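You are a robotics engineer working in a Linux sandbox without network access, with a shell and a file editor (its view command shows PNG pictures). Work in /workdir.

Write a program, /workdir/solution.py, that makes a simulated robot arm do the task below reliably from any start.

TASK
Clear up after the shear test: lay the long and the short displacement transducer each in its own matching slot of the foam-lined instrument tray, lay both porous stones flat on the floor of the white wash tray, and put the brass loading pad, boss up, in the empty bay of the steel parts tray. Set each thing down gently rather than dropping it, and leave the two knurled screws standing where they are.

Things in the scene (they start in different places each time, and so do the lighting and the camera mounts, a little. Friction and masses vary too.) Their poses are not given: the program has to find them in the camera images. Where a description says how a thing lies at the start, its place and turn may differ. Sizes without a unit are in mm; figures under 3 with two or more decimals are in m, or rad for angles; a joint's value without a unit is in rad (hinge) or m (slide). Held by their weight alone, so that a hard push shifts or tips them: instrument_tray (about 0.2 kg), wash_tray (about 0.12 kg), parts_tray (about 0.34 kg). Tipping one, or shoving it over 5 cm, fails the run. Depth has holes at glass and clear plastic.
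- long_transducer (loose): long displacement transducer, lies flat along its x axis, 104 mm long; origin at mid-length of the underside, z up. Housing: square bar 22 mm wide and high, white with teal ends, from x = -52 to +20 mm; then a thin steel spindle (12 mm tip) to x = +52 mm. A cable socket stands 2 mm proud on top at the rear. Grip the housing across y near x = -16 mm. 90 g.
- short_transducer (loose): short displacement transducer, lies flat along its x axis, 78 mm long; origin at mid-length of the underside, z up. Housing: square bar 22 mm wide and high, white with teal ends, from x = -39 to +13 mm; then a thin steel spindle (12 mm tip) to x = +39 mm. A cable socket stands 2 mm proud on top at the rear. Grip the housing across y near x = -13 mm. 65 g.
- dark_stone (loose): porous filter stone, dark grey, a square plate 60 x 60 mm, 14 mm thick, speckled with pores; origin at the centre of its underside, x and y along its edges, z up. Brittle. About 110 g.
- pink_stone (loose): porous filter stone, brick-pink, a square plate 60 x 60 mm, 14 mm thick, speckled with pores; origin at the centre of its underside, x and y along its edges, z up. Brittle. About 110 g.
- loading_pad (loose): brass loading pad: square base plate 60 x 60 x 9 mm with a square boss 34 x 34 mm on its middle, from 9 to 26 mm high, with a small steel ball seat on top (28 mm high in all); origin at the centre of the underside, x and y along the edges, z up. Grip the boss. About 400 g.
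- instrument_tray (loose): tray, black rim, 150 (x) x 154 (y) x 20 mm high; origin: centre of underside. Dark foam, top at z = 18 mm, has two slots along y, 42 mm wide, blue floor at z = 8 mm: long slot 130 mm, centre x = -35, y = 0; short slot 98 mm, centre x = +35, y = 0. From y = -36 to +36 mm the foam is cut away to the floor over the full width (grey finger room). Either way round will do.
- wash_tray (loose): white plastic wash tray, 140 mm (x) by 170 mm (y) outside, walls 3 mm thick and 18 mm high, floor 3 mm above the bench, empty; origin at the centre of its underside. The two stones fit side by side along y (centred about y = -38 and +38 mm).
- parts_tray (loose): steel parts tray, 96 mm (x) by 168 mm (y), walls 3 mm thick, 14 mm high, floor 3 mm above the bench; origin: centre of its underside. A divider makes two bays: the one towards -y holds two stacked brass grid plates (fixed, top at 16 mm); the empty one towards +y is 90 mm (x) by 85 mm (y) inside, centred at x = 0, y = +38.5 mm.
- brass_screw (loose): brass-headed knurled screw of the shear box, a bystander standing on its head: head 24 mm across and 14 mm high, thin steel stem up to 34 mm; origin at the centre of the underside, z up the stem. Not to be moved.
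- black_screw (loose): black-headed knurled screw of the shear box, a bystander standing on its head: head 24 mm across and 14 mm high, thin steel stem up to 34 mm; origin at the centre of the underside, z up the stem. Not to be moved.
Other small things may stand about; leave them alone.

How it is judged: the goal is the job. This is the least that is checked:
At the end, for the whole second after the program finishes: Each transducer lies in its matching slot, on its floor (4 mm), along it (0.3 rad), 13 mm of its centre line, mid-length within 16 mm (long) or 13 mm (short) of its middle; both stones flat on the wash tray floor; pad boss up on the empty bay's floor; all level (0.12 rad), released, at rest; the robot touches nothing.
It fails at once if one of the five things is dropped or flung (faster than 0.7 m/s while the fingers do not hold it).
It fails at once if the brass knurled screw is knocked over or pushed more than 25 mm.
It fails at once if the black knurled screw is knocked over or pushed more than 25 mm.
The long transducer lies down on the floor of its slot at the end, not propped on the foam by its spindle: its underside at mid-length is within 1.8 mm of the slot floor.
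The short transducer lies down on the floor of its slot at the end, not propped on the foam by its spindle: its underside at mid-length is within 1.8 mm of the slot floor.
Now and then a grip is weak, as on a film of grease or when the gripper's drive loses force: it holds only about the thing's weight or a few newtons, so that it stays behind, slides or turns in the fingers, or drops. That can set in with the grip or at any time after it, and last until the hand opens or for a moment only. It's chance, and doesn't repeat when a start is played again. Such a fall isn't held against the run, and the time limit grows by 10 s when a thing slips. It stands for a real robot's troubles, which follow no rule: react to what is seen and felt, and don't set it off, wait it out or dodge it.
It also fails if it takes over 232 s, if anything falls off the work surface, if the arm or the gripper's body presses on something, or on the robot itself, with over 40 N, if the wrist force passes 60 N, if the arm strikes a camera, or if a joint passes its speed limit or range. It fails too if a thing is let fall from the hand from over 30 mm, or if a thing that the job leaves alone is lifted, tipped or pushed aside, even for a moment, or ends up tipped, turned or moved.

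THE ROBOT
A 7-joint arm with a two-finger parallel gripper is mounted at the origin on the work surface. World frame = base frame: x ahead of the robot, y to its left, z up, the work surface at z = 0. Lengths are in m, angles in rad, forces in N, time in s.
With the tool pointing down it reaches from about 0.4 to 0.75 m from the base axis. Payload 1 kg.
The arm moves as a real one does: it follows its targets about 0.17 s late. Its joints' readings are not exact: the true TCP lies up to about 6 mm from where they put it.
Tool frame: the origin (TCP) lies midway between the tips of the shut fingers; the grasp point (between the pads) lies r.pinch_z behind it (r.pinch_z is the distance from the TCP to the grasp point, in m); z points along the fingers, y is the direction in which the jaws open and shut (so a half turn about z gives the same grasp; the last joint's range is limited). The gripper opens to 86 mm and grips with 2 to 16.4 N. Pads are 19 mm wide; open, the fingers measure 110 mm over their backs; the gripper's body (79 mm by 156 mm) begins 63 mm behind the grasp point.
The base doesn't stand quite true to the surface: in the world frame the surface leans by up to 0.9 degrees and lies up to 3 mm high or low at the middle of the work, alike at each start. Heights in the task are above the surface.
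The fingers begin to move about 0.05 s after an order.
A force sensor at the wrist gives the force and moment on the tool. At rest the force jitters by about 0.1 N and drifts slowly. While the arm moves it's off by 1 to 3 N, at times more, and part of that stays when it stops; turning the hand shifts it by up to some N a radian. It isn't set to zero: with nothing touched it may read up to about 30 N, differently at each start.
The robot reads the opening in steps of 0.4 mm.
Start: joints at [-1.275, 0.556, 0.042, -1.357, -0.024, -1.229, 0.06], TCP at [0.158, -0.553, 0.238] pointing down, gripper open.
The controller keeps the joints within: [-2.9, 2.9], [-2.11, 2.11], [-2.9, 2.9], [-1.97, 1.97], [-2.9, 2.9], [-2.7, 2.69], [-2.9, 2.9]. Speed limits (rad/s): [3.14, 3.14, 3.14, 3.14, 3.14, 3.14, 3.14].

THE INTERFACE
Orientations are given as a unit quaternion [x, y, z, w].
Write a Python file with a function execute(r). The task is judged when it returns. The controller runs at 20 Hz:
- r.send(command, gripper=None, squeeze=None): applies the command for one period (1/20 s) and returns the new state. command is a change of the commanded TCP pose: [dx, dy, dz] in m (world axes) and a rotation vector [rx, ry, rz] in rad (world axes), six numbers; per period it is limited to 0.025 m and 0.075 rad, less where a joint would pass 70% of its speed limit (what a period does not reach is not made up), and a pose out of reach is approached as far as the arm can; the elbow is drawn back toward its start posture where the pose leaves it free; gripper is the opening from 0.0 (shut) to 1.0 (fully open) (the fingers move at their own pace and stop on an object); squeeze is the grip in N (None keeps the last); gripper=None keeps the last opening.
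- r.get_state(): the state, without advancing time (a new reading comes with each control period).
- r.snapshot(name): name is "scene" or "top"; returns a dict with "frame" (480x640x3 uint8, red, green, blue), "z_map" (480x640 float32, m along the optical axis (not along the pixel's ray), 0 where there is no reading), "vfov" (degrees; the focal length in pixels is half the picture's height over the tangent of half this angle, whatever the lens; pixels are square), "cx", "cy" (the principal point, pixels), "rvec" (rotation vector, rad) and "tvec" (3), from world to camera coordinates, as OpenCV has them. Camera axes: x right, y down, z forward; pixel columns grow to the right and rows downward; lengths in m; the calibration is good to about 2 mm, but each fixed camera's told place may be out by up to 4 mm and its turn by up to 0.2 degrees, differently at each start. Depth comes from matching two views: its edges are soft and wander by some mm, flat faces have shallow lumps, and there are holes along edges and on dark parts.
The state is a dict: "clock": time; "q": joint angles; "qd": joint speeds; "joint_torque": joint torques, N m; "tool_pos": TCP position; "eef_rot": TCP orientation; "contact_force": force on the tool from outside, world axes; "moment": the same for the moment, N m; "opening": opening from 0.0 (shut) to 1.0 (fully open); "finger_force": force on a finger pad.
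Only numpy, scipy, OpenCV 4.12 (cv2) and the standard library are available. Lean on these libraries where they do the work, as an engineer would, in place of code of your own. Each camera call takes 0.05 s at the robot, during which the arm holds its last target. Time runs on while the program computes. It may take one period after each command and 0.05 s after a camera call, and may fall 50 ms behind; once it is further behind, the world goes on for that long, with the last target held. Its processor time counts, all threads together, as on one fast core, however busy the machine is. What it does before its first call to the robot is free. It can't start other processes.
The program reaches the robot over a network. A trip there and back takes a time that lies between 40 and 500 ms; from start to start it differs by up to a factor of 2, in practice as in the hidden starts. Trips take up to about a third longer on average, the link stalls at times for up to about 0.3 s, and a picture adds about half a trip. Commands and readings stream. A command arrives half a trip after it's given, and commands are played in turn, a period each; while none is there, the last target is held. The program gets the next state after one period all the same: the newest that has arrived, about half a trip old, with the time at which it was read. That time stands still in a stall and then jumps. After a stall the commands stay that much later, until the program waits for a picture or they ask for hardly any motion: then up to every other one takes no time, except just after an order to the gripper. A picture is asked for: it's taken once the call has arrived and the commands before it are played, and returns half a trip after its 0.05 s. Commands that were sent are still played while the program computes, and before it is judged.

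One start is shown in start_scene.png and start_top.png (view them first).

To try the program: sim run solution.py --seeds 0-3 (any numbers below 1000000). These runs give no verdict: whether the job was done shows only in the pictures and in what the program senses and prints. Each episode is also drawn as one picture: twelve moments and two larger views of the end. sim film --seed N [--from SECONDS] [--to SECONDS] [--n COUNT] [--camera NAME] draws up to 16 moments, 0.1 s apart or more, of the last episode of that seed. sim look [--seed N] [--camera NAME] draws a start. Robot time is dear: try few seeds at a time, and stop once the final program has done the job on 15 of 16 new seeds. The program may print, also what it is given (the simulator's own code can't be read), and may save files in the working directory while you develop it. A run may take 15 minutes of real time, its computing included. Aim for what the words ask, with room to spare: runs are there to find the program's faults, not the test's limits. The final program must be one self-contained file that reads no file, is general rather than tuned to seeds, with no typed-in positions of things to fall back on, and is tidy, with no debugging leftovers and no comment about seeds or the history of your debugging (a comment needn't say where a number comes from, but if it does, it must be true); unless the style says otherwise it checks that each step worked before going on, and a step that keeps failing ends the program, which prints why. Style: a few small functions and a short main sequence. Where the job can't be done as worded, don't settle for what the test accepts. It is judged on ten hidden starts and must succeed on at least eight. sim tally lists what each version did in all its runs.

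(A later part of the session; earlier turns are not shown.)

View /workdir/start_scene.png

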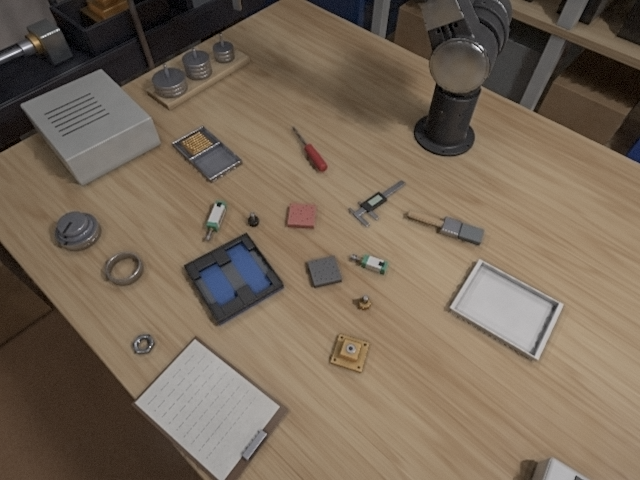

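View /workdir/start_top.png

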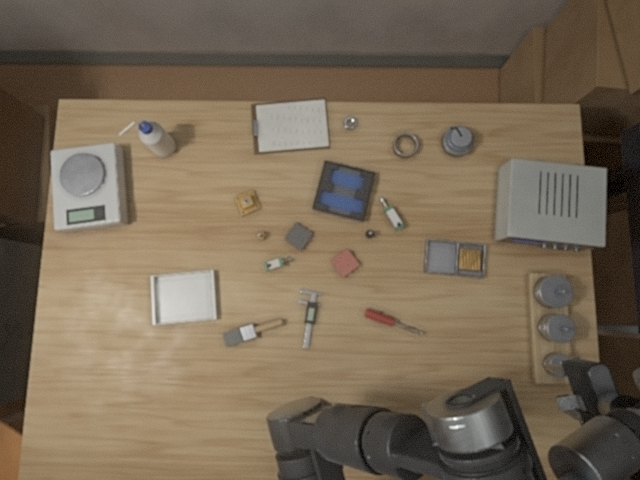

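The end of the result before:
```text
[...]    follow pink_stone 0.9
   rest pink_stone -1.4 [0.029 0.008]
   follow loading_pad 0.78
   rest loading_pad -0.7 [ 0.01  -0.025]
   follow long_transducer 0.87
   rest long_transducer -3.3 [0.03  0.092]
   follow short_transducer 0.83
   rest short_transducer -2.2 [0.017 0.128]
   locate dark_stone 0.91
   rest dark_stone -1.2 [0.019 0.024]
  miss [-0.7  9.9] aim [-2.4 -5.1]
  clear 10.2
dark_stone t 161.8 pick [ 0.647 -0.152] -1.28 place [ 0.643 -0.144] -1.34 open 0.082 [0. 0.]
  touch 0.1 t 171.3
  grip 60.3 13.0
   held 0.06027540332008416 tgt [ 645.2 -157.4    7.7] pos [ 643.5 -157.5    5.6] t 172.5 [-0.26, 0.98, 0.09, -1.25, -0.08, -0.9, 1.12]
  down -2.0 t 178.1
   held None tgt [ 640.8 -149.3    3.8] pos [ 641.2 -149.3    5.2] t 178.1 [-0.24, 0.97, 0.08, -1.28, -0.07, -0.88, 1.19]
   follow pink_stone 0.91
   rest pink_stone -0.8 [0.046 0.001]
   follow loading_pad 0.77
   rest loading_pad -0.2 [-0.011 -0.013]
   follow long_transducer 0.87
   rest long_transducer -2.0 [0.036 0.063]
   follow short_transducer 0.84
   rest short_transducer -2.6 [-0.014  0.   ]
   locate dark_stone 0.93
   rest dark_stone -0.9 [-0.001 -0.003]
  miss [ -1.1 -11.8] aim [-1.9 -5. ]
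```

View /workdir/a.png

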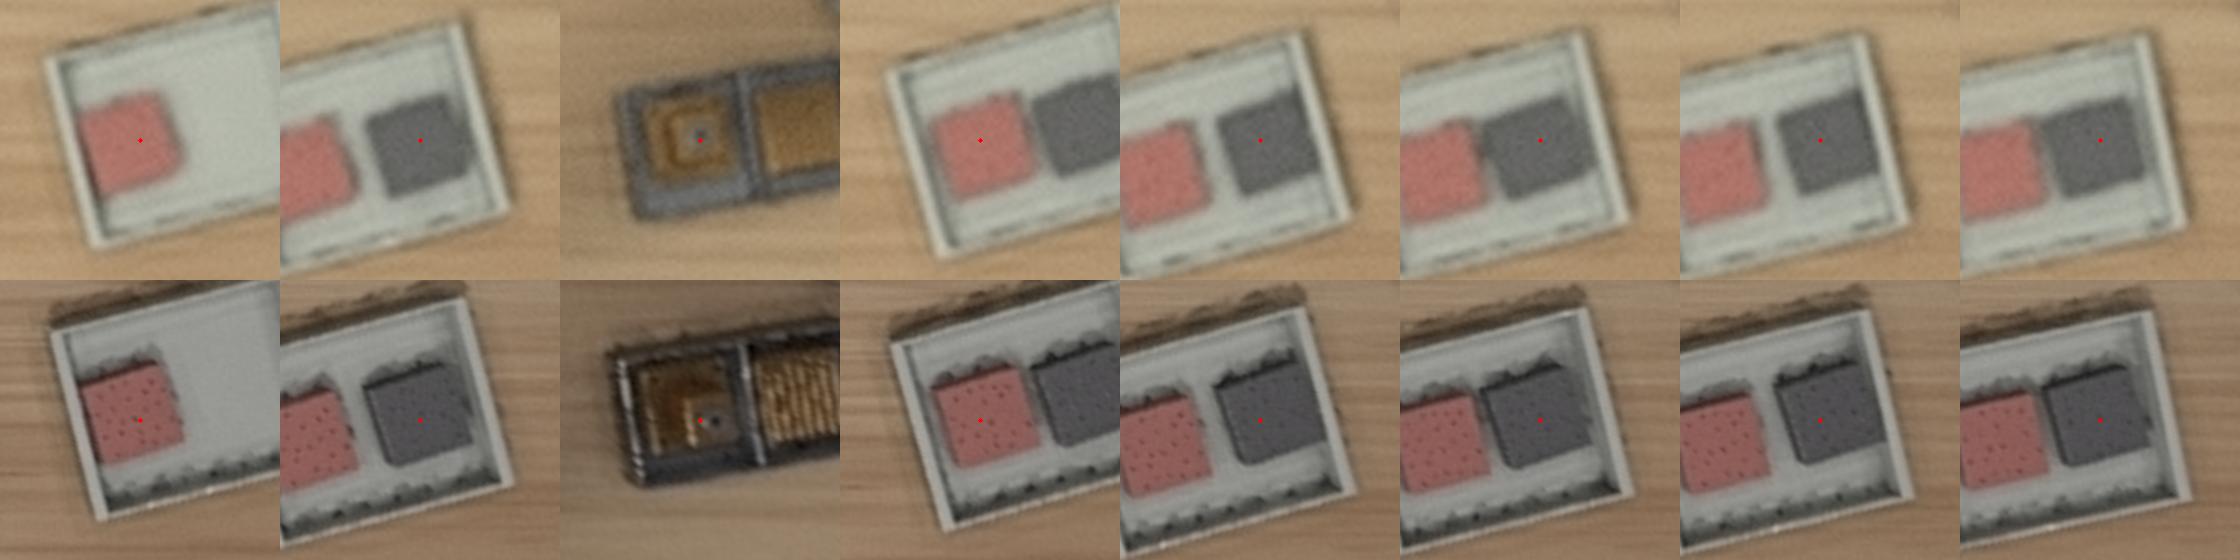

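```bash
cd /workdir; cat > an2.py <<'E'
import sys,pickle,numpy as np
np.set_printoptions(precision=1,suppress=True,linewidth=220)
REC=pickle.load(open(sys.argv[1],'rb'));a,b,n=map(float,sys.argv[2:5]);i=0
for k,v in REC:
    if k=='step' and a<v[3]['clock']<b:
        i+=1;s=v[3]
        if i%n==0: print('%.2f'%s['clock'],v[0]*1e3,v[1]*1e3,s['q']*1e3,s['contact_force'],'%.1f %.1f'%(s['opening']*86,s['finger_force']),'%.1f'%s['joint_torque'][0])
E
python3 an2.py runs/r_*_209418.pkl 122 138 5; python3 an2.py runs/r_*_209418.pkl 143 159 5; sim film --seed 1 --from 129 --to 139 --n 12
```

```text
122.23 [ 174.8 -525.   217.7] [ 157.8 -526.8  220.7] [-1163.4   580.5  -139.2 -1430.7    98.4 -1142.1   958.5] [  1.3 -11.5  -4.9] 71.8 0.0 -4.0
122.48 [ 236.  -513.7  209.3] [ 158.4 -527.1  220.5] [-1164.6   580.2  -135.1 -1431.2    95.2 -1141.1   961. ] [  0.8 -12.   -5.2] 81.2 0.0 -1.0
122.76 [ 325.5 -483.8  196.9] [ 185.9 -522.   218.2] [-1134.3   580.   -104.3 -1431.4    78.5 -1137.3   979. ] [  0.9 -10.5  -5.7] 81.9 0.0 3.6
122.99 [ 424.2 -429.5  182.6] [ 224.4 -516.2  212.5] [-1082.7   594.1   -76.1 -1418.2    58.6 -1133.5   998.6] [ -0.7 -13.5  -4. ] 81.9 0.0 8.9
123.27 [ 513.9 -354.5  168.2] [ 319.4 -485.9  198.9] [ -953.5   625.3   -10.6 -1389.6    21.6 -1127.3  1036.9] [  1.3 -10.4  -5.5] 81.9 0.0 5.9
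123.50 [ 582.2 -271.9  155.4] [ 411.  -437.7  185.5] [ -816.9   659.4    49.8 -1356.3   -18.6 -1124.7  1071. ] [  0.1 -10.8  -4.2] 81.9 0.0 5.2
123.72 [ 625.2 -200.4  145.7] [ 491.4 -376.   172.7] [ -683.    694.    103.2 -1320.9   -57.9 -1124.7  1098. ] [  3.7 -13.2  -4.3] 81.9 0.0 4.5
123.94 [ 644.7 -159.2  140.5] [ 560.  -302.4  160.4] [ -549.9   729.7   151.3 -1282.8   -96.5 -1127.5  1118.8] [  2.9 -11.5  -5.6] 81.9 0.0 3.7
124.22 [ 646.4 -155.1  131.7] [ 615.8 -217.7  148.2] [ -414.5   767.2   194.  -1240.9  -133.6 -1135.8  1132.7] [  4.  -10.6  -4.4] 81.9 0.0 2.4
124.49 [ 646.4 -155.1   93.4] [ 642.1 -164.1  141.3] [ -332.3   790.7   212.9 -1212.3  -151.7 -1143.9  1135.8] [  3.7 -11.1  -4.7] 81.9 0.0 0.9
124.77 [ 646.4 -155.1   49.3] [ 649.4 -155.   133.4] [ -313.7   805.9   209.5 -1206.   -153.1 -1129.1  1134.5] [  1.8 -11.3  -4.5] 81.9 0.0 2.9
125.02 [ 646.4 -155.1   28.2] [ 647.8 -156.3   96.2] [ -304.9   849.4   189.2 -1234.9  -150.9 -1059.2  1132.7] [  1.5 -12.7  -5.8] 81.9 0.0 3.7
125.26 [ 646.4 -155.1   28.2] [ 647.5 -155.8   54.3] [ -296.2   903.5   173.6 -1257.6  -150.7  -982.9  1132.6] [  2.1 -12.   -5.5] 81.9 0.0 3.7
125.47 [ 646.4 -155.1   28.2] [ 646.3 -155.1   32.4] [ -290.1   933.    163.  -1266.7  -147.1  -945.3  1131.4] [  1.7 -11.1  -5.4] 81.9 0.0 3.5
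125.70 [ 646.4 -155.1   28.2] [ 646.8 -155.2   29.7] [ -285.9   937.5   155.3 -1266.7  -141.6  -937.4  1127.8] [  2.1 -11.4  -4.9] 81.9 0.0 3.5
126.01 [ 646.4 -155.1   28.2] [ 645.6 -154.9   28.4] [ -281.9   939.6   147.9 -1266.6  -134.2  -936.8  1122.9] [  2.1 -11.2  -4.9] 81.9 0.0 3.6
126.23 [ 646.4 -155.1   28.2] [ 644.8 -154.6   27.8] [ -279.3   940.7   143.1 -1266.6  -129.3  -936.9  1119.6] [  2.1 -11.6  -5. ] 81.9 0.0 3.5
126.50 [ 646.4 -155.1   26.2] [ 646.2 -155.1   28.6] [ -276.6   941.7   137.9 -1261.9  -124.2  -936.8  1116.2] [  1.9 -11.5  -4.8] 81.9 0.0 3.5
126.76 [ 646.4 -155.1   22.4] [ 646.6 -155.1   28.8] [ -274.1   942.5   133.4 -1259.6  -119.8  -936.8  1113.1] [  1.8 -11.5  -4.9] 81.9 0.0 3.5
127.01 [ 646.4 -155.1   21.7] [ 646.3 -155.1   27.1] [ -271.9   945.7   129.2 -1258.6  -116.1  -935.5  1110.7] [  1.8 -11.4  -4.7] 81.9 0.0 3.6
127.27 [ 646.4 -155.1   17.5] [ 646.2 -155.    23.2] [ -269.6   951.8   125.1 -1258.6  -112.9  -929.2  1108.6] [  2.2 -11.1  -4.6] 81.9 0.0 3.6
127.51 [ 646.4 -155.1   16.7] [ 646.9 -155.2   22.6] [ -267.8   953.5   121.7 -1257.1  -110.   -926.8  1106.6] [  1.9 -11.6  -4.6] 81.9 0.0 3.5
127.76 [ 646.4 -155.1   13.6] [ 646.6 -155.1   18.6] [ -266.    959.6   118.4 -1257.2  -107.4  -921.1  1104.9] [  2.3 -11.4  -4.8] 81.9 0.0 3.5
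128.00 [ 646.4 -155.1   11.2] [ 646.5 -155.1   17.3] [ -264.5   961.7   115.6 -1257.1  -105.   -918.9  1103.3] [  2.3 -11.3  -5. ] 81.9 0.0 3.5
128.22 [ 646.4 -155.1    8.7] [ 646.6 -155.1   14.9] [ -263.2   965.8   113.3 -1256.5  -103.1  -914.9  1102. ] [  2.2 -10.9  -5.2] 81.9 0.0 3.6
128.48 [ 646.4 -155.1    6. ] [ 646.6 -155.1   12.1] [ -261.8   970.3   110.6 -1256.2  -101.1  -910.6  1100.7] [  2.3 -11.2  -5.1] 81.9 0.0 3.5
128.77 [ 646.4 -155.1    5.9] [ 646.3 -155.1    9.6] [ -260.4   974.1   108.1 -1256.3   -99.   -907.1  1099.3] [  1.9 -11.4  -4.8] 81.9 0.0 3.5
128.99 [ 646.4 -155.1    5.8] [ 646.7 -155.2    7.4] [ -259.4   978.    106.2 -1255.6   -97.6  -903.1  1098.4] [  1.8 -11.3  -4.9] 81.9 0.0 3.6
129.21 [ 646.4 -155.1    4.3] [ 646.5 -155.2    6.6] [ -258.5   979.3   104.6 -1255.4   -96.2  -901.9  1097.4] [  2.  -11.1  -4.9] 81.9 0.0 3.6
129.52 [ 646.4 -155.1    4.2] [ 646.9 -155.3    6.5] [ -257.4   980.1   102.5 -1254.3   -94.2  -901.1  1096.1] [  1.7 -11.1  -5. ] 81.9 0.0 3.6
129.72 [ 646.4 -155.1    3. ] [ 646.7 -155.2    5.3] [ -256.7   981.9   101.1 -1254.2   -92.9  -899.7  1095.3] [  1.7 -11.3  -4.8] 81.9 0.0 3.5
130.01 [ 646.4 -155.1    2.9] [ 646.7 -155.2    5.3] [ -255.8   982.3    99.5 -1253.7   -91.4  -899.6  1093.8] [  1.3 -10.9  -2.8] 81.9 1.1 3.4
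130.22 [ 646.4 -155.1    4.9] [ 646.8 -155.3    5.2] [ -255.1   982.8    98.3 -1252.9   -90.3  -900.1  1092.4] [ -0.6 -10.5   1.3] 81.9 3.2 3.3
130.52 [ 646.4 -155.1    7.2] [ 646.8 -155.3    5.2] [ -254.4   983.1    97.  -1252.4   -89.   -900.1  1091.4] [ -0.5 -10.4   1.6] 81.9 3.3 3.4
130.77 [ 646.4 -155.1    7.2] [ 646.8 -155.3    5.2] [ -254.1   983.2    96.2 -1252.1   -87.8  -900.2  1090.7] [ -0.4 -10.4   1. ] 81.9 2.9 3.3
130.97 [ 646.4 -155.1    7.2] [ 648.  -154.8    5.1] [ -253.5   983.9    96.4 -1250.6   -86.9  -898.4  1092. ] [  3.  -10.8  -3.2] 78.0 0.9 3.0
131.27 [ 646.4 -155.1    7.2] [ 646.5 -155.     5.3] [ -253.5   983.7    95.2 -1250.8   -85.9  -902.5  1091. ] [  3.5 -11.2  -4.7] 60.3 13.3 3.4
131.51 [ 646.4 -155.1    7.7] [ 645.4 -155.2    6.5] [ -253.6   981.5    94.4 -1251.9   -85.1  -905.9  1090.1] [  2.2 -11.2  -6.1] 60.3 13.0 4.2
131.73 [ 646.4 -155.1   19.6] [ 645.8 -154.9    7.5] [ -252.8   980.     93.9 -1251.9   -84.5  -905.9  1089.7] [  2.2 -10.9  -6.2] 60.3 13.0 3.4
132.02 [ 646.4 -155.1   37.2] [ 646.  -154.9    8.5] [ -252.6   978.4    93.3 -1252.2   -83.6  -906.   1089.1] [  1.8 -11.3  -6.5] 60.3 13.0 3.4
132.22 [ 646.4 -155.1   46.2] [ 645.8 -154.8   16.7] [ -252.6   966.5    93.3 -1250.6   -82.1  -919.8  1088.1] [  2.4 -11.   -6.4] 60.3 13.0 3.0
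132.51 [ 644.  -147.4   46.2] [ 646.6 -155.2   36.6] [ -252.5   939.4    93.2 -1243.2   -79.5  -952.1  1086.3] [  2.  -11.5  -7. ] 60.3 13.0 1.2
132.75 [ 643.8 -146.8   37.2] [ 646.7 -155.2   46.1] [ -252.6   926.7    93.1 -1239.7   -77.7  -967.7  1085.6] [  2.  -11.3  -6. ] 60.3 13.0 3.9
133.01 [ 643.8 -146.8   28.2] [ 646.9 -148.4   48.5] [ -238.8   921.1    83.6 -1244.6   -65.7  -965.1  1127.3] [  1.8 -11.2  -6.1] 60.3 13.0 2.4
133.23 [ 643.8 -146.8   28.2] [ 646.6 -147.9   45.7] [ -234.8   921.8    78.6 -1253.5   -63.9  -949.7  1140.8] [  2.6 -11.5  -5. ] 60.3 13.0 3.6
133.48 [ 643.8 -146.8   28.2] [ 643.8 -146.5   31. ] [ -234.3   941.2    78.5 -1260.3   -63.6  -932.3  1143.4] [  1.7 -11.3  -6.4] 60.3 13.0 3.5
133.67 [ 643.8 -146.8   28.2] [ 644.2 -146.6   29.7] [ -234.2   943.3    78.5 -1260.    -63.7  -929.9  1144. ] [  2.1 -11.1  -6.3] 60.3 13.0 3.3
134.02 [ 643.8 -146.8   26.2] [ 644.1 -147.2   29.3] [ -234.3   944.1    78.4 -1260.    -65.7  -929.4  1144.3] [  2.1 -11.3  -6.2] 60.3 13.0 2.6
134.26 [ 643.8 -146.8   21.8] [ 643.6 -147.2   28.9] [ -234.2   944.2    78.4 -1261.    -66.6  -929.3  1144.7] [  1.8 -11.4  -6.4] 60.3 13.0 1.8
134.47 [ 643.8 -146.8   20.2] [ 643.7 -147.4   26.3] [ -234.2   947.9    78.4 -1261.7   -67.5  -924.7  1145.2] [  2.2 -11.5  -6.2] 60.3 13.0 0.9
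134.77 [ 643.8 -146.8   15.8] [ 643.5 -147.5   22.8] [ -234.2   952.9    78.5 -1262.9   -68.4  -918.8  1146.1] [  2.  -11.3  -6.2] 60.3 13.0 -0.2
135.01 [ 643.8 -146.8   14.2] [ 644.1 -146.3   20. ] [ -234.1   956.5    80.5 -1263.7   -69.   -914.   1146.6] [  1.6 -11.2  -6.4] 60.3 13.0 -1.1
135.24 [ 643.8 -146.8    9.9] [ 643.9 -146.3   16.8] [ -234.1   961.1    80.5 -1264.6   -69.6  -909.1  1146.6] [  1.7 -11.7  -6.1] 60.3 13.0 -2.0
135.49 [ 643.8 -146.8    7.8] [ 644.1 -146.4   14.3] [ -234.1   964.6    80.5 -1265.1   -70.2  -904.4  1147. ] [  1.8 -11.4  -5.8] 60.3 13.0 -3.1
135.74 [ 643.8 -146.8    7.2] [ 644.  -145.9   10.6] [ -234.1   969.8    81.4 -1266.2   -70.8  -898.9  1147.4] [  2.3 -11.1  -6.1] 60.3 13.0 -4.2
136.01 [ 643.8 -146.8    5.6] [ 644.  -146.     8.2] [ -234.2   973.2    81.4 -1266.7   -71.3  -895.   1147.8] [  1.8 -11.5  -6.2] 60.3 13.0 -4.4
136.25 [ 643.8 -146.8    4.8] [ 643.9 -146.9    7.9] [ -235.4   973.7    81.3 -1266.7   -71.7  -894.   1148.2] [  1.8 -11.   -6.1] 60.3 13.0 -4.0
136.52 [ 643.8 -146.8    3.4] [ 644.  -146.9    6. ] [ -235.4   976.5    81.3 -1266.7   -71.7  -891.1  1148.2] [  1.8 -11.4  -6.3] 60.3 13.0 -3.6
136.77 [ 643.8 -146.8    2.7] [ 643.7 -146.9    5.4] [ -235.4   977.2    81.3 -1267.5   -72.4  -890.2  1148.3] [  1.7 -11.3  -6.3] 60.3 13.0 -3.4
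137.01 [ 643.8 -146.8    2.5] [ 643.7 -146.9    5.2] [ -235.2   977.7    81.1 -1267.1   -72.3  -890.3  1147.9] [ -0.5 -10.3  -0.7] 60.3 15.1 -3.3
137.24 [ 643.8 -146.8    4.1] [ 644.2 -147.1    5.2] [ -235.1   978.     81.  -1266.5   -72.5  -889.5  1147.7] [ -0.8 -10.    2.7] 60.3 14.8 -3.2
137.50 [ 643.8 -146.8    4.1] [ 644.2 -147.1    5.2] [ -235.1   978.     81.  -1266.5   -72.8  -889.6  1148. ] [-1.  -9.8  3.3] 60.3 15.0 -3.5
137.77 [ 643.8 -146.8    7.9] [ 644.3 -148.5    5.2] [ -236.    978.2    80.5 -1266.4   -74.8  -888.4  1148.2] [ -0.5 -11.5   1.7] 71.8 3.3 -3.4
143.22 [ 385.5 -448.3  188.5] [ 213.4 -515.9  214.8] [-1097.    585.1   -84.3 -1428.2    67.1 -1133.2   993.2] [  0.6 -12.   -5.4] 81.9 0.0 5.6
143.47 [ 479.8 -377.3  174. ] [ 292.  -492.2  203.8] [ -987.7   607.6   -30.  -1410.3    34.5 -1125.2  1029.1] [  0.  -13.6  -5.1] 81.9 0.0 6.3
143.72 [ 556.  -292.7  160.3] [ 388.3 -444.6  190. ] [ -843.8   638.7    32.9 -1383.4    -5.8 -1118.2  1069. ] [  2.9 -10.8  -4.4] 81.9 0.0 5.3
143.95 [ 607.  -211.9  149.2] [ 472.8 -381.4  176.8] [ -701.6   671.     88.6 -1354.    -45.3 -1115.1  1102. ] [  0.6 -11.9  -4.6] 81.9 0.0 4.5
144.20 [ 633.8 -154.9  142. ] [ 550.1 -297.8  163. ] [ -547.8   707.4   142.6 -1319.1   -87.6 -1114.9  1130.7] [  4.2 -11.8  -6.1] 81.9 0.0 3.7
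144.46 [ 640.2 -138.7  139. ] [ 604.6 -214.2  151.2] [ -412.6   740.5   183.9 -1285.4  -122.9 -1116.   1149.3] [  2.7 -10.1  -5.5] 81.9 0.0 2.7
144.71 [ 640.2 -138.7  111. ] [ 631.8 -156.1  143.7] [ -323.7   763.2   205.  -1260.9  -142.4 -1120.8  1156.5] [ 0.9 -9.7 -4.7] 81.9 0.0 1.2
144.98 [ 640.2 -138.7   65.8] [ 640.2 -138.5  137.7] [ -293.5   778.3   205.6 -1248.6  -146.  -1118.9  1156.8] [  1.2 -10.9  -4.1] 81.9 0.0 3.5
145.20 [ 640.2 -138.7   32.1] [ 642.8 -140.5  114.3] [ -285.2   808.5   189.3 -1262.2  -145.3 -1068.4  1154.4] [  2.3 -10.9  -4. ] 81.9 0.0 4.2
145.48 [ 640.2 -138.7   28.2] [ 641.6 -139.4   63.8] [ -273.9   872.5   169.7 -1293.6  -144.   -976.4  1154.3] [  1.4 -10.9  -4.7] 81.9 0.0 3.6
145.73 [ 640.2 -138.7   28.2] [ 640.2 -138.7   33.3] [ -266.    914.4   156.1 -1306.6  -140.7  -923.1  1152.9] [  2.  -11.5  -4.8] 81.9 0.0 3.6
145.97 [ 640.2 -138.7   28.2] [ 640.7 -138.8   29.8] [ -261.5   920.    148.1 -1306.8  -135.1  -913.6  1149. ] [  2.4 -11.3  -4.8] 81.9 0.0 3.5
146.18 [ 640.2 -138.7   28.2] [ 639.8 -138.6   28.9] [ -258.5   921.6   142.8 -1306.7  -129.8  -912.9  1145.5] [  2.  -11.   -4.7] 81.9 0.0 3.5
146.47 [ 640.2 -138.7   28.2] [ 638.6 -138.3   28. ] [ -254.8   923.2   136.  -1306.7  -123.   -912.9  1140.8] [  2.  -11.4  -4.6] 81.9 0.0 3.5
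146.72 [ 640.2 -138.7   28.2] [ 639.9 -138.6   28.7] [ -252.    924.1   130.9 -1302.6  -117.9  -912.9  1137.3] [  2.1 -11.3  -4.9] 81.9 0.0 3.5
146.97 [ 640.2 -138.7   24.2] [ 640.4 -138.7   28.8] [ -249.6   925.1   126.5 -1300.2  -113.5  -912.9  1134.2] [  1.9 -10.9  -4.6] 81.9 0.0 3.5
147.18 [ 640.2 -138.7   22.4] [ 640.5 -138.7   28.9] [ -247.6   925.8   123.  -1298.7  -110.   -912.9  1131.8] [  1.9 -11.1  -4.8] 81.9 0.0 3.4
147.48 [ 640.2 -138.7   20.5] [ 640.1 -138.6   24.5] [ -244.7   933.    117.8 -1298.2  -105.9  -907.3  1129. ] [  2.  -11.7  -5.1] 81.9 0.0 3.5
147.68 [ 640.2 -138.7   16.7] [ 640.  -138.6   23. ] [ -243.1   935.3   114.8 -1298.1  -103.3  -904.7  1127.3] [  1.7 -11.4  -5. ] 81.9 0.0 3.6
147.97 [ 640.2 -138.7   15.3] [ 640.5 -138.7   20.8] [ -240.9   939.5   110.8 -1296.7   -99.9  -900.3  1124.9] [  1.6 -10.6  -4.9] 81.9 0.0 3.6
148.22 [ 640.2 -138.7   11.3] [ 640.3 -138.7   17.5] [ -239.2   944.8   107.8 -1296.7   -97.5  -895.4  1123.3] [  2.1 -11.2  -4.4] 81.9 0.0 3.5
148.44 [ 640.2 -138.7   10.2] [ 640.3 -138.7   16.1] [ -237.8   947.2   105.2 -1296.6   -95.4  -892.6  1121.8] [  1.9 -11.2  -4.5] 81.9 0.0 3.5
148.73 [ 640.2 -138.7    6.5] [ 640.1 -138.6   12. ] [ -236.1   953.8   102.2 -1296.3   -93.   -886.7  1120.2] [  1.4 -11.4  -5.2] 81.9 0.0 3.5
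148.95 [ 640.2 -138.7    5.8] [ 640.6 -138.8   11. ] [ -234.9   955.8   100.1 -1295.4   -91.3  -884.2  1119. ] [  1.8 -11.2  -4.7] 81.9 0.0 3.4
149.22 [ 640.2 -138.7    5.4] [ 640.4 -138.7    7.3] [ -233.6   961.6    97.8 -1295.4   -89.5  -878.8  1117.9] [  1.9 -11.4  -4.9] 81.9 0.0 3.5
149.48 [ 640.2 -138.7    4.1] [ 640.2 -138.7    6.5] [ -232.6   963.     95.9 -1295.4   -87.8  -877.4  1116.7] [  1.9 -11.4  -4.9] 81.9 0.0 3.6
149.72 [ 640.2 -138.7    3.8] [ 640.3 -138.7    6.1] [ -231.8   963.9    94.4 -1294.8   -86.4  -876.6  1115.6] [  1.8 -11.4  -5.2] 81.9 0.0 3.6
149.98 [ 640.2 -138.7    2.7] [ 640.5 -138.8    5.2] [ -230.7   965.7    92.4 -1294.1   -84.6  -875.   1114.3] [  1.8 -11.2  -3.4] 81.9 0.8 3.6
150.22 [ 640.2 -138.7    2.7] [ 640.5 -138.8    5.2] [ -229.9   966.2    90.9 -1293.2   -83.2  -875.5  1112.8] [  0.5 -10.9  -0.8] 81.9 2.0 3.4
150.47 [ 640.2 -138.7    5.1] [ 640.6 -138.9    5.2] [ -229.    966.6    89.4 -1292.4   -81.8  -875.7  1111.2] [ -0.9 -10.6   2.6] 81.9 3.7 3.2
150.72 [ 640.2 -138.7    7.2] [ 640.6 -138.9    5.1] [ -228.4   966.9    88.2 -1292.1   -80.5  -875.7  1110.4] [ -0.9 -10.5   2.3] 81.9 3.6 3.3
150.97 [ 640.2 -138.7    7.2] [ 640.5 -138.9    5.1] [ -228.1   967.1    87.4 -1291.5   -79.3  -876.1  1109.9] [ -0.3 -10.6   1.2] 81.9 3.0 3.4
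151.22 [ 640.2 -138.7    7.2] [ 641.8 -138.2    5.1] [ -227.4   967.7    87.8 -1290.    -78.2  -874.8  1110.9] [  3.6 -10.8  -2.9] 71.5 0.9 3.2
151.47 [ 640.2 -138.7    7.2] [ 639.2 -138.7    5.3] [ -227.5   967.     86.  -1291.2   -77.2  -880.6  1109.6] [  2.6 -10.9  -5.5] 60.3 13.0 3.4
151.72 [ 640.2 -138.7   10.8] [ 639.3 -138.9    6.9] [ -227.4   964.6    85.3 -1291.6   -76.2  -881.6  1108.8] [  2.3 -11.2  -6.4] 60.3 12.9 3.5
151.93 [ 640.2 -138.7   26.7] [ 639.5 -138.5    7.5] [ -226.5   963.6    84.8 -1291.6   -75.6  -881.7  1108.3] [  2.1 -11.2  -6.5] 60.3 12.9 3.4
152.23 [ 640.2 -138.7   42.6] [ 639.3 -138.4   11.5] [ -226.4   957.3    84.4 -1291.9   -74.3  -887.5  1107.3] [  1.8 -11.3  -6.3] 60.3 12.9 3.3
152.48 [ 640.9 -141.1   46.2] [ 640.3 -138.7   27.4] [ -226.4   935.2    84.3 -1286.3   -72.2  -912.7  1105.9] [  2.5 -11.3  -6.2] 60.3 12.9 2.2
152.72 [ 642.9 -147.7   45.4] [ 640.5 -138.8   42.3] [ -226.4   914.6    84.3 -1280.7   -70.2  -938.1  1104.5] [  2.3 -11.1  -5.9] 60.3 12.9 0.7
152.97 [ 642.9 -147.7   31. ] [ 641.8 -138.5   47.3] [ -225.9   910.7    82.5 -1271.8   -64.   -951.   1122.4] [  2.1 -10.5  -6.4] 60.3 12.9 -4.2
153.16 [ 642.9 -147.7   28.2] [ 645.5 -145.9   51.5] [ -229.2   912.4    72.6 -1255.7   -57.7  -956.7  1155.9] [  2.1 -11.4  -5.8] 60.3 12.9 -3.5
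153.47 [ 642.9 -147.7   28.2] [ 644.5 -147.2   34.5] [ -231.5   938.4    71.6 -1255.5   -56.1  -937.8  1168. ] [  2. -11.  -6.] 60.3 12.9 -4.1
153.72 [ 642.9 -147.7   28.2] [ 644.2 -147.7   30. ] [ -232.4   944.1    71.6 -1257.9   -56.2  -929.4  1169.7] [  1.9 -11.2  -6.2] 60.3 12.9 -4.2
153.95 [ 642.9 -147.7   28.2] [ 643.2 -148.6   29.4] [ -233.    944.2    71.5 -1260.2   -59.1  -928.4  1170.4] [  2.1 -11.2  -6. ] 60.3 12.9 -4.1
154.22 [ 642.9 -147.7   28.2] [ 642.6 -149.3   29.2] [ -233.6   944.2    71.6 -1261.3   -61.   -928.2  1171.2] [  2. -11.  -6.] 60.3 12.9 -4.0
154.48 [ 642.9 -147.7   27.2] [ 642.8 -148.3   28.9] [ -233.9   944.2    74.1 -1261.8   -62.   -928.1  1171.8] [  2.1 -11.4  -6.3] 60.3 12.9 -4.2
154.73 [ 642.9 -147.7   22.2] [ 642.9 -147.7   28.7] [ -234.    944.2    75.7 -1262.1   -63.   -928.1  1172.3] [  1.8 -11.3  -6.1] 60.3 12.9 -5.0
154.98 [ 642.9 -147.7   21.8] [ 643.4 -148.3   28.3] [ -235.1   944.7    76.4 -1262.4   -64.   -925.5  1172.9] [  2.3 -11.5  -5.6] 60.3 12.9 -4.0
155.22 [ 642.9 -147.7   19.1] [ 642.9 -147.8   23.6] [ -235.1   951.     77.2 -1264.3   -64.8  -919.2  1173.5] [  2.  -11.3  -6.2] 60.3 12.9 -4.1
155.47 [ 642.9 -147.7   15.8] [ 643.2 -147.6   22.5] [ -235.    952.5    77.8 -1264.6   -65.7  -916.8  1174.1] [  1.9 -11.3  -6.1] 60.3 12.9 -4.4
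155.72 [ 642.9 -147.7   13.8] [ 643.1 -147.5   19.9] [ -235.    956.1    78.1 -1265.6   -66.3  -912.7  1174.6] [  2.  -11.4  -5.9] 60.3 12.9 -4.8
155.97 [ 642.9 -147.7    9.9] [ 642.9 -147.9   16.5] [ -235.7   960.8    78.4 -1266.6   -67.3  -907.3  1175.2] [  2.  -11.3  -6. ] 60.3 12.9 -4.0
156.18 [ 642.9 -147.7    8.7] [ 643.2 -147.9   14.7] [ -235.8   963.3    78.7 -1266.9   -67.9  -903.6  1175.6] [  1.9 -11.   -5.8] 60.3 12.9 -3.8
156.46 [ 642.9 -147.7    7.4] [ 642.9 -147.8   10.7] [ -235.9   968.9    78.9 -1268.1   -68.7  -897.7  1176.2] [  2.2 -11.4  -6.1] 60.3 12.9 -3.6
156.73 [ 642.9 -147.7    6.8] [ 643.1 -147.8    9. ] [ -235.8   971.4    79.  -1268.4   -69.3  -894.4  1176.6] [  2.2 -11.2  -6.1] 60.3 12.9 -3.4
156.96 [ 642.9 -147.7    5.4] [ 643.1 -147.8    8.2] [ -235.9   972.6    79.3 -1268.7   -69.7  -893.   1176.9] [  1.9 -11.2  -5.8] 60.3 12.9 -3.5
157.20 [ 642.9 -147.7    5.1] [ 643.4 -147.8    7.5] [ -235.8   973.7    79.5 -1268.6   -70.2  -891.2  1177.1] [  2.2 -11.4  -5.8] 60.3 12.9 -3.6
157.43 [ 642.9 -147.7    3.3] [ 642.9 -147.7    6. ] [ -235.8   975.6    79.5 -1269.4   -70.4  -889.8  1177.3] [  2.  -11.2  -6.1] 60.3 12.9 -3.8
157.66 [ 642.9 -147.7    3.3] [ 643.1 -147.8    6. ] [ -235.8   975.6    79.4 -1269.4   -70.7  -889.   1177.5] [  2.1 -11.3  -6. ] 60.3 12.9 -4.0
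157.98 [ 642.9 -147.7    4.4] [ 643.7 -147.9    5.2] [ -235.8   977.2    79.8 -1268.6   -71.5  -887.4  1177.8] [  1.1 -11.1  -1.8] 60.3 14.0 -4.5
158.18 [ 642.9 -147.7    4.4] [ 643.7 -147.9    5.2] [ -235.8   977.2    79.8 -1268.7   -71.4  -887.2  1177.7] [  0.6 -10.6   0.8] 60.3 14.3 -4.7
158.35 [ 642.9 -147.7    4.4] [ 643.6 -148.     5.2] [ -235.8   977.2    79.7 -1268.7   -71.9  -887.4  1177.1] [  0.1 -11.    1.1] 61.0 2.9 -4.9
158.72 [ 642.9 -147.7   12.7] [ 643.  -149.     5.2] [ -237.1   977.     79.4 -1269.2   -71.9  -887.8  1176.6] [ -0.7 -11.5   1.8] 71.8 3.4 -3.7
158.97 [ 642.9 -147.7   52.2] [ 643.  -148.9    5.2] [ -237.1   977.     79.4 -1269.2   -71.9  -887.8  1176.6] [ -0.5 -11.6   1.9] 71.8 3.5 -3.8
picture: /workdir/pics/part_0_1.png
```

```bash
cd /workdir; cat > ov.py <<'E'
# replay the looks of a run and draw the fits
import sys,pickle
exec(open('dev.py').read())
def record(*a):pass
def log(*a):pass
np.set_printoptions(precision=1,suppress=True,linewidth=200)
def draw(b,sh,n,j,size=300,ext=.075):
    v=b.sight.views[j];p=b.poses[n];c=v.project(np.r_[p.xy,.015]);k=size/(2*ext*v.focal/np.linalg.norm(v.place-np.r_[p.xy,0]))
    im=cv2.warpAffine(sh[j]['frame'],np.array([[k,0,size/2-k*c[0]],[0,k,size/2-k*c[1]]]),(size,size),flags=cv2.INTER_CUBIC)
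    for m,col in((n,(255,0,0)),(JOBS[n].tray,(0,255,0))):
        p=b.poses[m];pc=edge_pieces(m);pc=pc[visible(m,pc.mean(1),np.r_[p.to_local(v.place[:2]),v.place[2]-p.z])].mean(1)
        xy=p.to_bench(pc[:,:2])
        for u in (v.project(np.c_[xy,p.underside(xy)+pc[:,2]])-c)*k+size/2: cv2.circle(im,tuple(np.int32(np.round(u)).tolist()),1,col,-1)
    return im
def replay(fn):
    REC=pickle.load(open(fn,'rb'));cur={}
    class R:
        def snapshot(s,n): return cur['s'][0 if n=='top' else 1]
    b=None;last=None
    for k,v in REC:
        if k=='log' and v.split()[0] in JOBS: name=v.split()[0];t=v.replace('[',' ').replace(']',' ').split();i=t.index('place');exp=np.array([float(t[i+1]),float(t[i+2])])
        if k=='shots':
            cur['s']=v
            if b is None: b=Bench(R())
            else: b.look(name,exp);yield b,v,name,exp
if __name__=='__main__':
    rows=[]
    for fn in sys.argv[1:]:
        a=[[],[]]
        for b,sh,n,exp in replay(fn):
            print(n,(b.poses[n].xy-exp)*1e3,round(b.poses[n].z*1e3,1),in_place(b,n),[np.round(b.poses[t].xy*1e3,1).tolist() for t in FLOORS])
            for j in(0,1):a[j].append(draw(b,sh,n,j))
        for j in(0,1):rows.append(np.hstack((a[j]+[a[j][0]*0]*8)[:8]))
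    cv2.imwrite('a.png',np.vstack(rows)[...,::-1])
E
python3 ov.py runs/r_*_209418.pkl runs/r_*_214945.pkl runs/r_*211583.pkl
```

View /workdir/a.png

```text
pink_stone [-0.5  8.1] 3.0 True [[424.8, 399.4], [632.4, -99.0], [433.7, -452.2]]
dark_stone [-0.  -0.7] 3.0 True [[424.8, 399.7], [637.5, -100.2], [433.4, -453.0]]
loading_pad [4.2 4.7] 3.0 True [[424.8, 399.6], [637.5, -100.5], [433.9, -453.0]]
pink_stone [-0.5 -5.5] 3.0 True [[424.8, 399.5], [636.8, -101.7], [433.2, -453.0]]
dark_stone [  1.2 -10. ] 3.0 False [[424.8, 399.8], [635.6, -103.2], [432.6, -453.0]]
dark_stone [-4.4  8.4] 3.0 False [[424.8, 399.7], [635.6, -103.8], [434.0, -453.3]]
dark_stone [ 2.1 -9.4] 3.0 False [[424.8, 399.6], [633.6, -105.3], [432.8, -453.0]]
dark_stone [-4. 11.] 3.0 False [[424.8, 399.9], [632.4, -106.8], [432.8, -453.3]]
pink_stone [ 0.4 -0.8] 3.0 True [[378.1, -238.7], [678.9, -48.6], [347.9, 417.8]]
dark_stone [-4.8 -9.8] 3.0 False [[377.2, -239.4], [682.0, -48.9], [347.8, 417.9]]
dark_stone [ 1.4 10.8] 3.0 False [[377.5, -238.9], [678.7, -48.6], [347.3, 418.4]]
dark_stone [-3.5 -8. ] 3.0 True [[377.4, -238.8], [674.8, -49.8], [347.6, 418.1]]
loading_pad [ 4.9 -9.7] 3.0 False [[377.9, -239.2], [674.8, -49.8], [345.8, 417.8]]
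loading_pad [ 0.8 -3.3] 3.0 True [[377.8, -239.5], [674.5, -49.8], [347.2, 417.2]]
long_transducer [ -0.3 -12.3] 8.0 True [[369.3, -236.2], [675.1, -49.8], [347.7, 414.5]]
short_transducer [ 9.7 -8.7] 8.0 True [[373.2, -235.7], [674.8, -49.8], [347.6, 416.6]]
pink_stone [-1.8  7.8] 3.0 True [[363.1, -295.1], [683.7, 18.3], [469.7, 467.8]]
dark_stone [ 3.3 -3.5] 3.0 True [[363.4, -294.8], [689.5, 17.1], [470.3, 467.8]]
loading_pad [-0.6 -9.3] 3.0 True [[362.9, -295.3], [689.2, 17.1], [469.9, 468.1]]
long_transducer [  2.  -14.9] 8.0 True [[367.7, -295.4], [688.9, 17.1], [469.6, 468.1]]
short_transducer [ 1.8 21. ] 8.0 False [[372.0, -296.6], [689.5, 17.1], [469.6, 468.1]]
short_transducer [ 4.  12.6] 8.0 True [[370.7, -298.3], [689.2, 17.1], [469.6, 468.1]]
```

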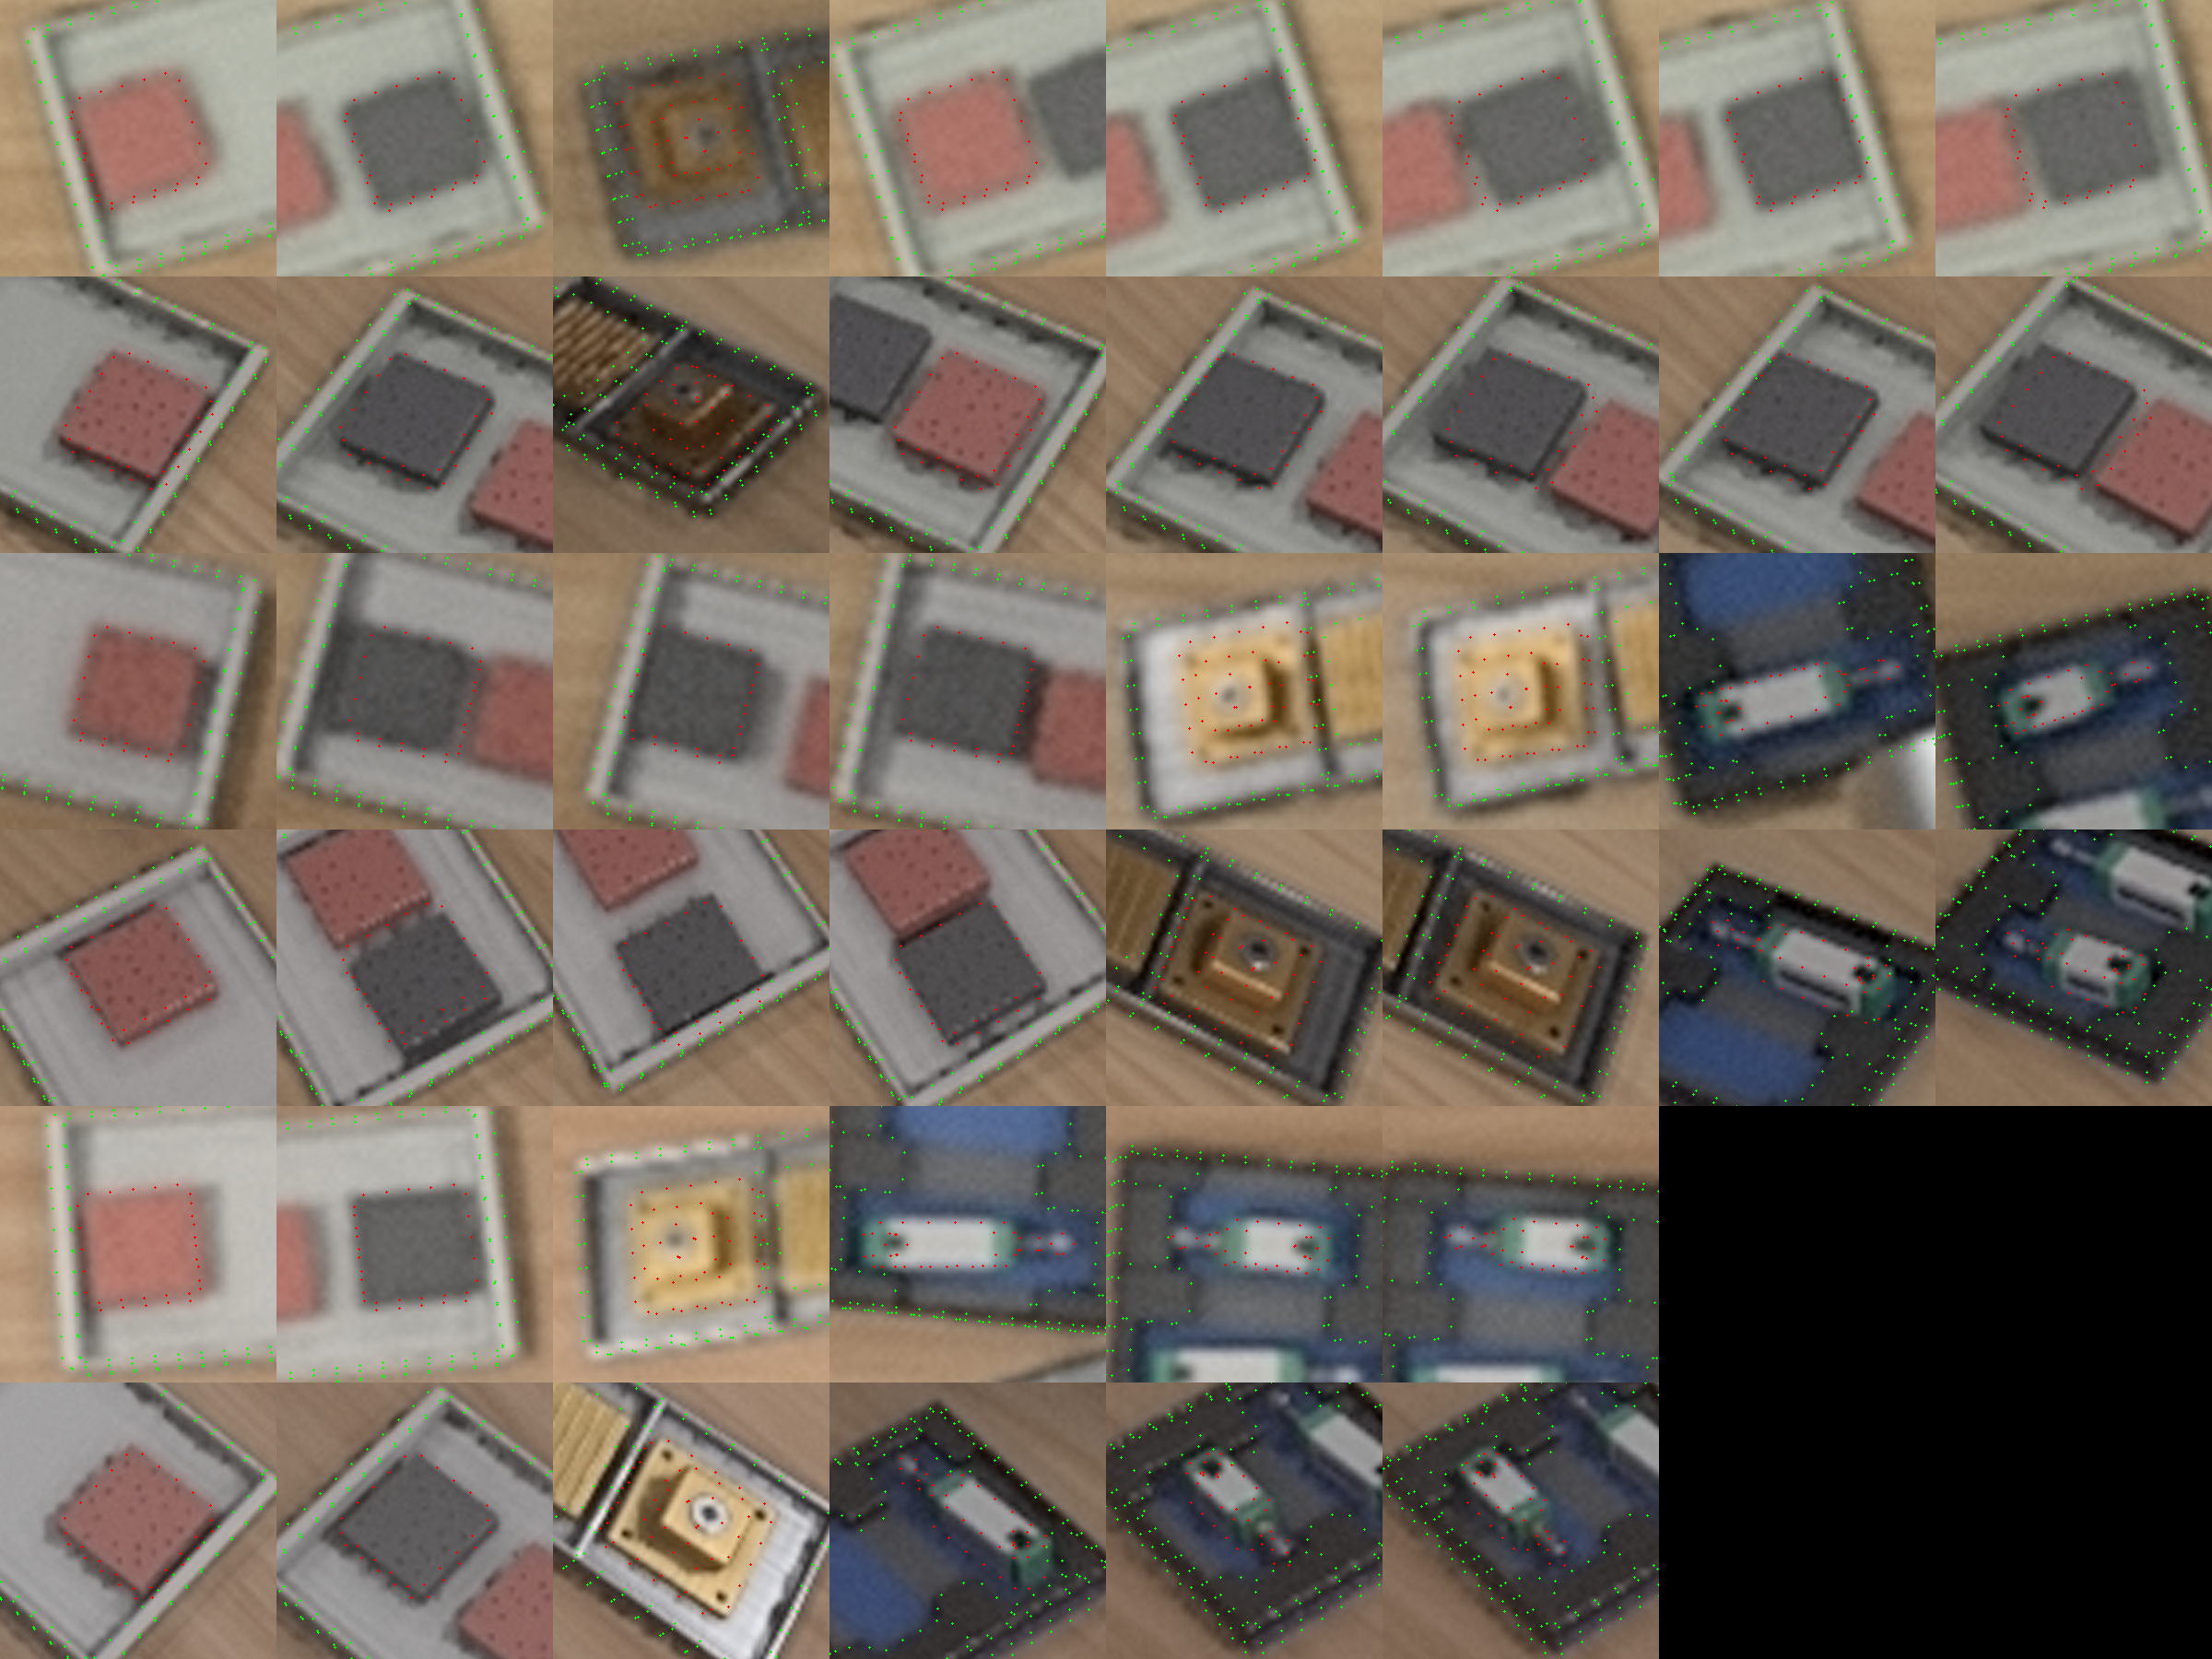

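```bash
cd /workdir; cat > an3.py <<'E'
import sys,pickle
exec(open('dev.py').read())
np.set_printoptions(precision=1,suppress=True,linewidth=200)
REC=pickle.load(open(sys.argv[1],'rb'))
shots=[v for k,v in REC if k=='shots'];fr=bench_frame(shots[0]);rows=[]
P=Pose(np.array([.636,-.102]),0.28)
g=P.to_bench(np.stack(np.meshgrid(np.linspace(.03,-.03,100),np.linspace(.1,-.1,1001),indexing='ij'),-1))
for sh in shots[1:]:
    v=View(sh[1],fr);rows.append(cv2.remap(sh[1]['frame'],v.project(np.dstack([g,np.full(g.shape[:2],.017)])),None,cv2.INTER_CUBIC))
im=np.vstack(rows)
for x in range(0,1001,50): im[::4,x]=(0,255,0)
cv2.imwrite('a.png',im[...,::-1])
E
python3 an3.py runs/r_*_209418.pkl
```

View /workdir/a.png

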